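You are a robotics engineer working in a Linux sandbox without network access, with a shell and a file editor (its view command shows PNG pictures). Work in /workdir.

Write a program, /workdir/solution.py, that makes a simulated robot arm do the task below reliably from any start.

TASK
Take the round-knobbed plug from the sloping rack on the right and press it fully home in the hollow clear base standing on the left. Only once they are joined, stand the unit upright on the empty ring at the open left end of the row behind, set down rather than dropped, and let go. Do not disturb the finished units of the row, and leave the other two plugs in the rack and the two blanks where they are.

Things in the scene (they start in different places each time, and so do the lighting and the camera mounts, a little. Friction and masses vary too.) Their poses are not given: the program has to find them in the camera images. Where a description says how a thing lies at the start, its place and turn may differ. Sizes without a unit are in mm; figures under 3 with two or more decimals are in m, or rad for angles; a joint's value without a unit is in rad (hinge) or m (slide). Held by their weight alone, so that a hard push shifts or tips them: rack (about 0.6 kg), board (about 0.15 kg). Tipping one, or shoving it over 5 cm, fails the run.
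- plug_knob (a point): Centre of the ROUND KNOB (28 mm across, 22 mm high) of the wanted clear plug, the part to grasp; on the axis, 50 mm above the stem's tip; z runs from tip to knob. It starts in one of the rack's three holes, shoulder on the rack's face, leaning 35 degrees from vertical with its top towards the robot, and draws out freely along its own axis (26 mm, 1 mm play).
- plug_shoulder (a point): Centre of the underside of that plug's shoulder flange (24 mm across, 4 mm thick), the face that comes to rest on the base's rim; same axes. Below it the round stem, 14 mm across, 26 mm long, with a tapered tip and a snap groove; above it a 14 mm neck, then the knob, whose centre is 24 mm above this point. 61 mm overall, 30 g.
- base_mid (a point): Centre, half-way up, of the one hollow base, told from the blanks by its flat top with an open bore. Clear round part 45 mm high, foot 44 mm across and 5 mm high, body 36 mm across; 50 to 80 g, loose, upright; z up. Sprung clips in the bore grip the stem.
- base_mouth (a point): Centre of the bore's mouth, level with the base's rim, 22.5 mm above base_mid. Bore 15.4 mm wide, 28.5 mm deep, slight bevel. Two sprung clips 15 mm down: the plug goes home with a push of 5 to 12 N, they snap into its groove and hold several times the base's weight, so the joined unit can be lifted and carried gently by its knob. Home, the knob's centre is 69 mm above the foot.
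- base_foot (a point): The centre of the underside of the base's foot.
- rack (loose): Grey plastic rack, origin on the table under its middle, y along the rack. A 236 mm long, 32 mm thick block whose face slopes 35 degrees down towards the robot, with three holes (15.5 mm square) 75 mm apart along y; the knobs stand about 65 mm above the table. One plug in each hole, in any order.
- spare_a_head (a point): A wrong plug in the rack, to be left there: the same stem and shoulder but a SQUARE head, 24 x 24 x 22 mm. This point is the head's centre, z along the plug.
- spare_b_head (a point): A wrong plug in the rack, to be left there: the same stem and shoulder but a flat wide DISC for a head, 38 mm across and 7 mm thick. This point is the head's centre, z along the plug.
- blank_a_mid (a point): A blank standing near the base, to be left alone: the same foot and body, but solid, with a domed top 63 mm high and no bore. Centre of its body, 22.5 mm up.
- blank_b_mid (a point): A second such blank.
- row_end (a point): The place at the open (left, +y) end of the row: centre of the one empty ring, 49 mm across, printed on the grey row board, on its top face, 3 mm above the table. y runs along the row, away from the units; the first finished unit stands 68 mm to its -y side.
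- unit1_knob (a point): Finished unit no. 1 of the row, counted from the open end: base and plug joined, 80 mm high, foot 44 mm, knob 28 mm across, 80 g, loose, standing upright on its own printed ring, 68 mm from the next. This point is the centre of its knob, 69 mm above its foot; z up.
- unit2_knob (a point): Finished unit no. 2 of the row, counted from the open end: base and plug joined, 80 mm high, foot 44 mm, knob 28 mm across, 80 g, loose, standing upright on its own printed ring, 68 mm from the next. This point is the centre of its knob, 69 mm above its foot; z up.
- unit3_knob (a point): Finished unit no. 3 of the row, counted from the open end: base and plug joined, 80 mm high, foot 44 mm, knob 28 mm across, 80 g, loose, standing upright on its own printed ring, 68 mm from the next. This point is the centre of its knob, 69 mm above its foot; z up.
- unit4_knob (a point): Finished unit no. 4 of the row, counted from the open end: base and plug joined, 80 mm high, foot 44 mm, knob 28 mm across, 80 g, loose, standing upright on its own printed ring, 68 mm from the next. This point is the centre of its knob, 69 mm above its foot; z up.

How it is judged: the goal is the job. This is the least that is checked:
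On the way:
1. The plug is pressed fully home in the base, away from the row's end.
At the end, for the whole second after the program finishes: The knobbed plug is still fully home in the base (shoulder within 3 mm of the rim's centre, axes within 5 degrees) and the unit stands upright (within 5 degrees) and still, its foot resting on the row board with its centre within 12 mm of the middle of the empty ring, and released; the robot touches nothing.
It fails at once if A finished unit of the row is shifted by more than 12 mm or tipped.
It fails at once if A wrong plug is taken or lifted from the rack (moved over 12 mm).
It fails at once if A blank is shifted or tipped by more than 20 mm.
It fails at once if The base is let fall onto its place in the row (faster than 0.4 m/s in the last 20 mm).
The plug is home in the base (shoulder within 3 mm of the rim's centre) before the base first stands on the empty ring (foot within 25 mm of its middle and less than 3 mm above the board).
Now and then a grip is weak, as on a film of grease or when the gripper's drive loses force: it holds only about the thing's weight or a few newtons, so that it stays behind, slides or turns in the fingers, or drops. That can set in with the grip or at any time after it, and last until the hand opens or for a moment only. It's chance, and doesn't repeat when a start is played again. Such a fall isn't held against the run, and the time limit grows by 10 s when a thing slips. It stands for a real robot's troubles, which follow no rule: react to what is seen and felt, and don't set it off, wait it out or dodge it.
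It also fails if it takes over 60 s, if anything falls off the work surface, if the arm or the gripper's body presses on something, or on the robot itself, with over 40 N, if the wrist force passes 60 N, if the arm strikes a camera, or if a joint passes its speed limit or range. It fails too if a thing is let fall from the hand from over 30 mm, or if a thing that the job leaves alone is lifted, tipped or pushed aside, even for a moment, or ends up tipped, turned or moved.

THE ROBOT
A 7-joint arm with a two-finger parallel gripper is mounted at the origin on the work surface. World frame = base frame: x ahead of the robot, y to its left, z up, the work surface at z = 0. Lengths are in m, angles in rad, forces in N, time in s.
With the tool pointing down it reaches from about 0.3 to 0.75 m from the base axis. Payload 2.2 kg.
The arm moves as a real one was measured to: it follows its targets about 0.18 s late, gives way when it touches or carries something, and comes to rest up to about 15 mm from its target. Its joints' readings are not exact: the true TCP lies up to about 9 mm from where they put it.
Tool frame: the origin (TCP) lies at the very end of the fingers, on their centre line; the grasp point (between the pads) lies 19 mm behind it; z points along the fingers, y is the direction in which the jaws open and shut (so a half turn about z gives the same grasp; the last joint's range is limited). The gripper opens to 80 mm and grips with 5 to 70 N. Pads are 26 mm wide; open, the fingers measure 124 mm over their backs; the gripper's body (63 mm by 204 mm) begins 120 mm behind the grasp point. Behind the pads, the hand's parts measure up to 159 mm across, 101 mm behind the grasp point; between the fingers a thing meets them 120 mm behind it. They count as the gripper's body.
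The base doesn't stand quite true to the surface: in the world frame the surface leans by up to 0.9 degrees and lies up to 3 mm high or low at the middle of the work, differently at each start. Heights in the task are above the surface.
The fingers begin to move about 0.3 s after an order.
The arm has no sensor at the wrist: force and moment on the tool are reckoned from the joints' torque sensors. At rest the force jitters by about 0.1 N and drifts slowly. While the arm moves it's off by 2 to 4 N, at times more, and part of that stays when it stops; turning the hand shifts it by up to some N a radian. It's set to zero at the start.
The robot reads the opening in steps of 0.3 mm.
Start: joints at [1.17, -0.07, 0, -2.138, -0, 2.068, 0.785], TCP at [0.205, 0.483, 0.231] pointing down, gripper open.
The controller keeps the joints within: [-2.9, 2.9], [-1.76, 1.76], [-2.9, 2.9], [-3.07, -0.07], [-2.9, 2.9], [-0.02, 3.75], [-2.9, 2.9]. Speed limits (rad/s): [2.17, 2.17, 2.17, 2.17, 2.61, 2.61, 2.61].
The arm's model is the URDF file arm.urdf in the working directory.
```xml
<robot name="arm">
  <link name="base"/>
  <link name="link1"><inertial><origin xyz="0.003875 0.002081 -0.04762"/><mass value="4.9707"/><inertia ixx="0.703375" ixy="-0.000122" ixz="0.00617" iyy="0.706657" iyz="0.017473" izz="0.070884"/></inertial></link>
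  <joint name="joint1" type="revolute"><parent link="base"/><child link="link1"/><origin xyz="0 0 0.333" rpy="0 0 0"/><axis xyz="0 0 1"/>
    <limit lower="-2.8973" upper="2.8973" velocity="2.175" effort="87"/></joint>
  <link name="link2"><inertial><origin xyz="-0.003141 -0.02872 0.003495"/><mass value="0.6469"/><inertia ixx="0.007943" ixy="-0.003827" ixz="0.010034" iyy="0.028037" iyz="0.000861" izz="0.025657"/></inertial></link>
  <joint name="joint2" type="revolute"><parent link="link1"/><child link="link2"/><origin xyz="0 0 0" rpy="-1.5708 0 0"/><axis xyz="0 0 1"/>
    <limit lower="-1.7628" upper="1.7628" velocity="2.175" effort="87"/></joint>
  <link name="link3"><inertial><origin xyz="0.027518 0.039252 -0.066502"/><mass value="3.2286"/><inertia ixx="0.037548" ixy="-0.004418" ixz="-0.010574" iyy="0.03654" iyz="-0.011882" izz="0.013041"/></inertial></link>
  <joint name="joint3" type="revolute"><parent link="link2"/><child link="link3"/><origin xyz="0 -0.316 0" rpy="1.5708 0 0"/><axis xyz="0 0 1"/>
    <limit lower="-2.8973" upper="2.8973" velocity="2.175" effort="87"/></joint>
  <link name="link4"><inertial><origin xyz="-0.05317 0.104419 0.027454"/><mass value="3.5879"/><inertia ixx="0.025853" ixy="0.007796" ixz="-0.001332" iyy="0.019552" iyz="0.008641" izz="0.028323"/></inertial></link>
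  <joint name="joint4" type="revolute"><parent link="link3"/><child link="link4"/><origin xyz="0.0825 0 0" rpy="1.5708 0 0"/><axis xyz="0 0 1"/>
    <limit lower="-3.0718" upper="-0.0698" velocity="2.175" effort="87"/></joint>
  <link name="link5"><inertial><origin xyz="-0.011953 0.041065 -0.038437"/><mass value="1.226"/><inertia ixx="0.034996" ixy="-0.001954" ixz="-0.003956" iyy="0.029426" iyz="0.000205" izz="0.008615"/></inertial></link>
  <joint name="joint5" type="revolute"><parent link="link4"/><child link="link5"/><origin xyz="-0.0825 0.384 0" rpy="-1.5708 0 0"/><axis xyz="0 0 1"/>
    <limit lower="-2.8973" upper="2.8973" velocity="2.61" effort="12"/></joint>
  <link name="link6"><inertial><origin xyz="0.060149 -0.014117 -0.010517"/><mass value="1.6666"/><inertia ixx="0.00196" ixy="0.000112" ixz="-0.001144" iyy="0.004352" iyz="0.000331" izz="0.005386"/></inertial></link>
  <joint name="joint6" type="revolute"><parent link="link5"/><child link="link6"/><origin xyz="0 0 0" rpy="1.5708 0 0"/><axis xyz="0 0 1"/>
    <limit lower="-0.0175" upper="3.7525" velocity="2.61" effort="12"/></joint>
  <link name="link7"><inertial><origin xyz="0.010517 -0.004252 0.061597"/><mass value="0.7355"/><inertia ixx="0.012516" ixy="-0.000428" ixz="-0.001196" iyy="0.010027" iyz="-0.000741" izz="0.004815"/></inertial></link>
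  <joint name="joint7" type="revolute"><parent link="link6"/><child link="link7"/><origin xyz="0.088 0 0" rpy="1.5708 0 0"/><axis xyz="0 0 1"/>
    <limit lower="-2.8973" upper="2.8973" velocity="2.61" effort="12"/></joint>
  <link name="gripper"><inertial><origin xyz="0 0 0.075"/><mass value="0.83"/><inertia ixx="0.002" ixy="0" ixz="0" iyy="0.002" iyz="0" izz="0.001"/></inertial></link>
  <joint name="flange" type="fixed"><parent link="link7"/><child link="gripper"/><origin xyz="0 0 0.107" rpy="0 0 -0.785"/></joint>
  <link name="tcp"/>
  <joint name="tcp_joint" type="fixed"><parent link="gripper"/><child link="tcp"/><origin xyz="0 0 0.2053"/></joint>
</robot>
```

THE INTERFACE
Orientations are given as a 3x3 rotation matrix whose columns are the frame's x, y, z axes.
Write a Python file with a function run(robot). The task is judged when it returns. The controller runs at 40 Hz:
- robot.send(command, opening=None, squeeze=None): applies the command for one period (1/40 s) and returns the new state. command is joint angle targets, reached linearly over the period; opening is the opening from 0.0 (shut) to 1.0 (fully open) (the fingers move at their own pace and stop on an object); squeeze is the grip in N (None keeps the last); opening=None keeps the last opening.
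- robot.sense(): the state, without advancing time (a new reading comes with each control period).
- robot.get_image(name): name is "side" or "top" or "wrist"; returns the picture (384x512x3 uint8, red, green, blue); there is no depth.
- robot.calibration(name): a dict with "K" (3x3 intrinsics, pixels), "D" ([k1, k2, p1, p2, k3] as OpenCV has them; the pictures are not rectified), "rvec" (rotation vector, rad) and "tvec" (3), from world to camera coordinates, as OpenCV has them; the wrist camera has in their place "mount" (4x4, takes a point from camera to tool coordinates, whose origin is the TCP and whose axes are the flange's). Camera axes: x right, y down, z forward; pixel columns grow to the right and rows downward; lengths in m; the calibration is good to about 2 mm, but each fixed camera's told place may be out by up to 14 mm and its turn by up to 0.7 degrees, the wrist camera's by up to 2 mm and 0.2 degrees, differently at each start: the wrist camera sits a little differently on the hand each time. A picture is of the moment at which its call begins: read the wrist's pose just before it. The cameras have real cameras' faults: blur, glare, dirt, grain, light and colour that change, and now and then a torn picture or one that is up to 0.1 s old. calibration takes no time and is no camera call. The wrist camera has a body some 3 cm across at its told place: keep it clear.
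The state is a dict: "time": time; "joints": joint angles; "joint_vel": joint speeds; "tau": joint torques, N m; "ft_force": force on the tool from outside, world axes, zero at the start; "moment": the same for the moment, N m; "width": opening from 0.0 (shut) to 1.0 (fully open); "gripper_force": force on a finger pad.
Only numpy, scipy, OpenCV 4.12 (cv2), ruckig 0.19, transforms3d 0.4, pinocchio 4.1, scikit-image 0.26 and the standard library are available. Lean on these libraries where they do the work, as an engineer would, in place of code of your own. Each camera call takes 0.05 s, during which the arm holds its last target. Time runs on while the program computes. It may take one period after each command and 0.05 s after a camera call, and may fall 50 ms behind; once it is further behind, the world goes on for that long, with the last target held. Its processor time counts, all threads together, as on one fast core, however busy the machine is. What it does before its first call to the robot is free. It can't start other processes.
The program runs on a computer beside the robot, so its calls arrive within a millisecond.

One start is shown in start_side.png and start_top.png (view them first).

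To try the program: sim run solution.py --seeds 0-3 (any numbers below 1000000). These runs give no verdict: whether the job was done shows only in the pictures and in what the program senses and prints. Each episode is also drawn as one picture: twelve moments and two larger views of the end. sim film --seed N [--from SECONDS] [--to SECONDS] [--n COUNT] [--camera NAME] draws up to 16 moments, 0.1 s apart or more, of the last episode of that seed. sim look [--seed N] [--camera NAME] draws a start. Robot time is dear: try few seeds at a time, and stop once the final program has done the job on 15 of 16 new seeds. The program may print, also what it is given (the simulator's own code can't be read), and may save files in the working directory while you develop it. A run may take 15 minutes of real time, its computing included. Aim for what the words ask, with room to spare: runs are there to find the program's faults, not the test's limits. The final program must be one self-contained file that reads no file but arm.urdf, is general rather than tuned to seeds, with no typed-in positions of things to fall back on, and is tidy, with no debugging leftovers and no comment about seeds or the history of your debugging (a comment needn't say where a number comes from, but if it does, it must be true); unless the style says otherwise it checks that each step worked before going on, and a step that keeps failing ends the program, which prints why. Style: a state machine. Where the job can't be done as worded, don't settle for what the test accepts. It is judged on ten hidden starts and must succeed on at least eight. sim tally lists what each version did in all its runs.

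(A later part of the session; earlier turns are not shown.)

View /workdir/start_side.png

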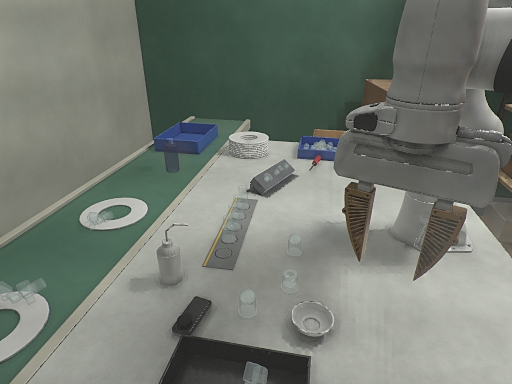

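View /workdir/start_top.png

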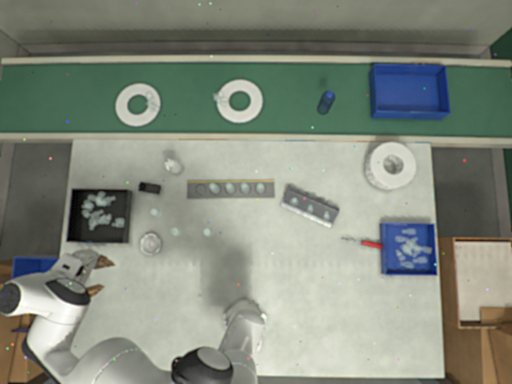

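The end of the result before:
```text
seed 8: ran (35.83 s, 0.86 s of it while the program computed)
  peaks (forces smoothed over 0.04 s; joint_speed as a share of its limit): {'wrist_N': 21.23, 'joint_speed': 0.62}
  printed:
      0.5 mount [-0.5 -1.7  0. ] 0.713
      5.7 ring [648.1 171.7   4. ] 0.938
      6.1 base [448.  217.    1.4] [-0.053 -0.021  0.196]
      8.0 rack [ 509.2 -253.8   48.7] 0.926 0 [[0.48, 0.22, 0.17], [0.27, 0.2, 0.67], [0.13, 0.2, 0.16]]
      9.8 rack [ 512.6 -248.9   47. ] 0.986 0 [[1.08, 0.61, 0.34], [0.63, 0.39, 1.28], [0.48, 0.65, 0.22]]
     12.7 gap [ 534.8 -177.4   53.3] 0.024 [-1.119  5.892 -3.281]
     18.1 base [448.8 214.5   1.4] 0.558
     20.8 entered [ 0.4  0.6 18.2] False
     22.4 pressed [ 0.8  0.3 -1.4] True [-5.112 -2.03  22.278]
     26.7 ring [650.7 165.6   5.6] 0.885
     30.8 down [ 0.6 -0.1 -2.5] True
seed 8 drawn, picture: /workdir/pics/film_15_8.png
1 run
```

```bash
cd /workdir; cat > dev/show.py <<'E'
import sys
exec(open('dev/lib.py').read())
d,V=load(sys.argv[1]);a=int(sys.argv[2]) if len(sys.argv)>2 else 4
grid([draw(v,[],(280,195),(55,50),4) for v in V[a:]],4)
if len(sys.argv)>4:
  A=Arm(Fake())
  for q,s in d['steps'][::2]:
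    if float(sys.argv[3])<s['time']<float(sys.argv[4]):print(round(s['time'],2),A.fk(s['joints'])[:3,3]*1e3,(A.fk(s['joints'])-A.fk(q))[:3,3]*1e3,s['ft_force'].round(1),round(s['width']*80,1),round(s['gripper_force'],1))
E
python dev/show.py 8 4 19.5 23
```

View /workdir/dev/o.png

View /workdir/pics/film_15_8.png

```text
19.53 [447.796 214.463  86.842] [-1.004 -0.053 -0.589] [-1.6  4.9  0.2] 24.2 60.0
19.58 [447.788 214.432  86.825] [-1.012 -0.084 -0.606] [-1.6  5.2  0.2] 24.2 60.0
19.63 [447.803 214.439  86.832] [-0.997 -0.077 -0.599] [-1.8  5.4  0.4] 24.2 60.0
19.68 [447.768 214.463  86.822] [-1.032 -0.053 -0.609] [-2.   5.2  0.2] 24.2 60.0
19.73 [447.811 214.422  86.826] [-0.989 -0.094 -0.605] [-2.   5.4  0.3] 24.2 60.0
19.93 [447.784 214.439  86.825] [-1.016 -0.077  0.394] [-2.2  5.6  0.1] 24.2 60.0
19.98 [447.935 214.46   86.848] [-0.865 -0.056  1.417] [-2.3  5.5 -0.3] 24.2 60.0
20.03 [448.424 214.535  86.811] [-0.376  0.019  2.38 ] [-3.3  5.  -0.3] 24.2 60.0
20.08 [448.902 214.664  86.518] [0.102 0.148 3.087] [-3.3  5.3  0.3] 24.2 60.0
20.13 [449.211 214.812  85.826] [0.411 0.296 3.395] [-2.5  4.8 -0.2] 24.2 60.0
20.18 [449.331 214.956  84.731] [0.531 0.44  3.3  ] [-1.8  4.4  0.4] 24.2 60.0
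20.23 [449.32  214.983  83.263] [0.52  0.467 2.832] [-1.1  4.4  0.5] 24.2 60.0
20.28 [449.12  214.989  81.522] [0.32  0.473 2.091] [-0.9  3.9  0.6] 24.2 60.0
20.33 [448.825 214.919  79.701] [0.025 0.403 1.27 ] [-2.2  3.8  0.3] 24.2 60.0
20.38 [448.501 214.817  77.937] [-0.299  0.301  0.506] [-2.   2.6  0. ] 24.2 60.0
20.43 [448.29  214.813  76.467] [-0.51   0.297  0.036] [-1.9  3.9 -0.2] 24.2 60.0
20.48 [448.363 214.824  75.385] [-0.437  0.308 -0.046] [-1.4  3.4  0.3] 24.2 60.0
20.53 [448.648 214.853  74.643] [-0.152  0.337  0.212] [-2.2  3.4 -0.2] 24.2 60.0
20.58 [448.899 214.862  74.072] [0.099 0.346 0.641] [-1.8  4.4 -0.1] 24.2 60.0
20.63 [449.086 214.954  73.601] [0.286 0.438 1.17 ] [-2.2  5.   0.2] 24.2 60.0
20.68 [449.207 215.03   73.111] [0.407 0.514 1.68 ] [-2.1  5.7 -0. ] 24.2 60.0
20.73 [449.213 215.093  72.454] [0.413 0.577 2.023] [-1.8  4.9 -0. ] 24.2 60.0
20.78 [449.208 215.111  71.652] [0.408 0.595 2.221] [-1.8  4.8  0.8] 24.2 60.0
20.83 [449.138 215.124  70.66 ] [0.338 0.608 2.229] [-1.7  5.   1.9] 24.2 60.0
20.88 [449.052 215.115  69.522] [0.252 0.599 2.091] [-1.8  5.1  1.7] 24.2 60.0
20.93 [449.026 215.157  68.304] [0.226 0.641 1.873] [-1.   5.2  1.4] 24.2 60.0
20.98 [449.025 215.21   67.035] [0.225 0.694 1.604] [-1.6  4.6  1.3] 24.2 60.0
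21.03 [449.055 215.159  65.74 ] [0.255 0.643 1.309] [-1.8  4.4  1.1] 24.2 60.0
21.08 [449.119 215.102  64.471] [0.319 0.586 1.04 ] [-1.6  4.8  0.9] 24.2 60.0
21.13 [449.214 215.156  63.361] [0.414 0.64  0.93 ] [-1.5  4.2  0.9] 24.2 60.0
21.18 [449.413 215.319  62.479] [0.613 0.803 1.048] [-1.5  3.   0.6] 24.2 60.0
21.23 [449.587 215.334  61.793] [0.787 0.818 1.362] [-1.3  3.9  1. ] 24.2 60.0
21.28 [449.707 215.241  61.227] [0.907 0.725 1.796] [-0.8  3.9  1.2] 24.2 60.0
21.33 [449.751 215.229  60.791] [0.951 0.713 2.36 ] [-1.1  4.2  2.1] 24.2 60.0
21.38 [449.704 215.222  60.382] [0.904 0.706 2.951] [-1.   4.2  2.4] 24.2 60.0
21.43 [449.651 215.224  59.89 ] [0.851 0.708 3.459] [-0.9  4.9  2. ] 24.2 60.0
21.48 [449.442 215.156  58.928] [0.642 0.64  3.497] [-0.9  5.2  0.6] 24.2 60.0
21.53 [449.562 215.232  57.901] [0.762 0.716 3.47 ] [-0.6  4.7  2.1] 24.2 60.0
21.58 [449.584 215.155  56.889] [0.784 0.639 3.458] [-2.4  5.3  1.1] 24.2 60.0
21.63 [449.237 214.758  55.223] [0.437 0.242 2.792] [-1.7  4.7  0.7] 24.2 60.0
21.68 [448.868 214.576  53.099] [0.068 0.06  1.668] [-1.9  5.1  1.4] 24.2 60.0
21.73 [449.56  214.959  52.222] [0.76  0.443 1.791] [-5.5  2.9 13. ] 24.2 60.0
21.78 [449.588 214.924  52.273] [0.788 0.408 2.842] [-5.6  3.  12.3] 24.2 60.0
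21.83 [449.551 214.936  52.262] [0.751 0.42  3.831] [-5.6  3.3 12.4] 24.2 60.0
21.88 [449.488 214.915  52.224] [0.688 0.399 4.793] [-5.5  3.4 13.3] 24.2 60.0
21.93 [449.447 214.882  52.176] [0.647 0.366 5.745] [-5.6  3.4 13.9] 24.2 60.0
21.98 [449.41  214.877  52.158] [0.61  0.361 6.727] [-5.4  3.4 14.5] 24.2 60.0
22.03 [449.393 214.852  52.141] [0.593 0.336 7.71 ] [-5.3  3.5 15.1] 24.2 60.0
22.08 [449.431 214.839  52.112] [0.631 0.323 8.681] [-5.8  3.8 16.1] 24.2 60.0
22.13 [449.517 214.799  52.06 ] [0.717 0.283 9.629] [-7.5  3.9 18.4] 24.2 60.0
22.18 [449.58  214.797  52.049] [ 0.78   0.281 10.618] [-7.8  3.5 19.9] 24.2 60.0
22.23 [449.552 214.796  51.989] [ 0.752  0.28  11.058] [-8.4  3.4 21.4] 24.2 60.0
22.28 [449.59  214.823  51.981] [ 0.79   0.307 11.05 ] [-8.6  3.1 22.4] 24.2 60.0
22.33 [449.588 214.839  51.991] [ 0.788  0.323 11.06 ] [-8.7  3.2 22.3] 24.2 60.0
22.38 [449.589 214.813  51.974] [ 0.789  0.297 11.043] [-8.5  3.1 22.2] 24.2 60.0
22.43 [449.591 214.816  51.973] [0.7   0.262 9.937] [-8.5  3.3 22.1] 24.2 60.0
22.48 [449.599 214.827  52.01 ] [0.534 0.202 7.765] [-8.2  3.4 21.1] 24.2 60.0
22.53 [449.666 214.836  52.108] [0.437 0.144 5.652] [-7.9  3.5 18.2] 24.2 60.0
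22.58 [449.687 214.855  52.158] [0.305 0.101 3.492] [-7.3  3.4 15.9] 24.2 60.0
22.63 [449.714 214.891  52.241] [0.189 0.079 1.364] [-6.9  3.4 13.7] 24.2 60.0
22.68 [449.771 214.875  52.343] [0.179 0.036 0.36 ] [-6.5  3.5 11. ] 24.2 60.0
22.88 [449.849 214.882  52.462] [0.257 0.043 0.307] [-3.1  4.   5.8] 24.2 60.0
22.93 [449.813 214.877  52.442] [ 0.221  0.038 -0.682] [-3.1  3.9  5.9] 24.2 60.0
22.98 [449.831 214.878  52.512] [ 0.239  0.039 -2.607] [-2.7  4.2  4.1] 24.2 60.0
```

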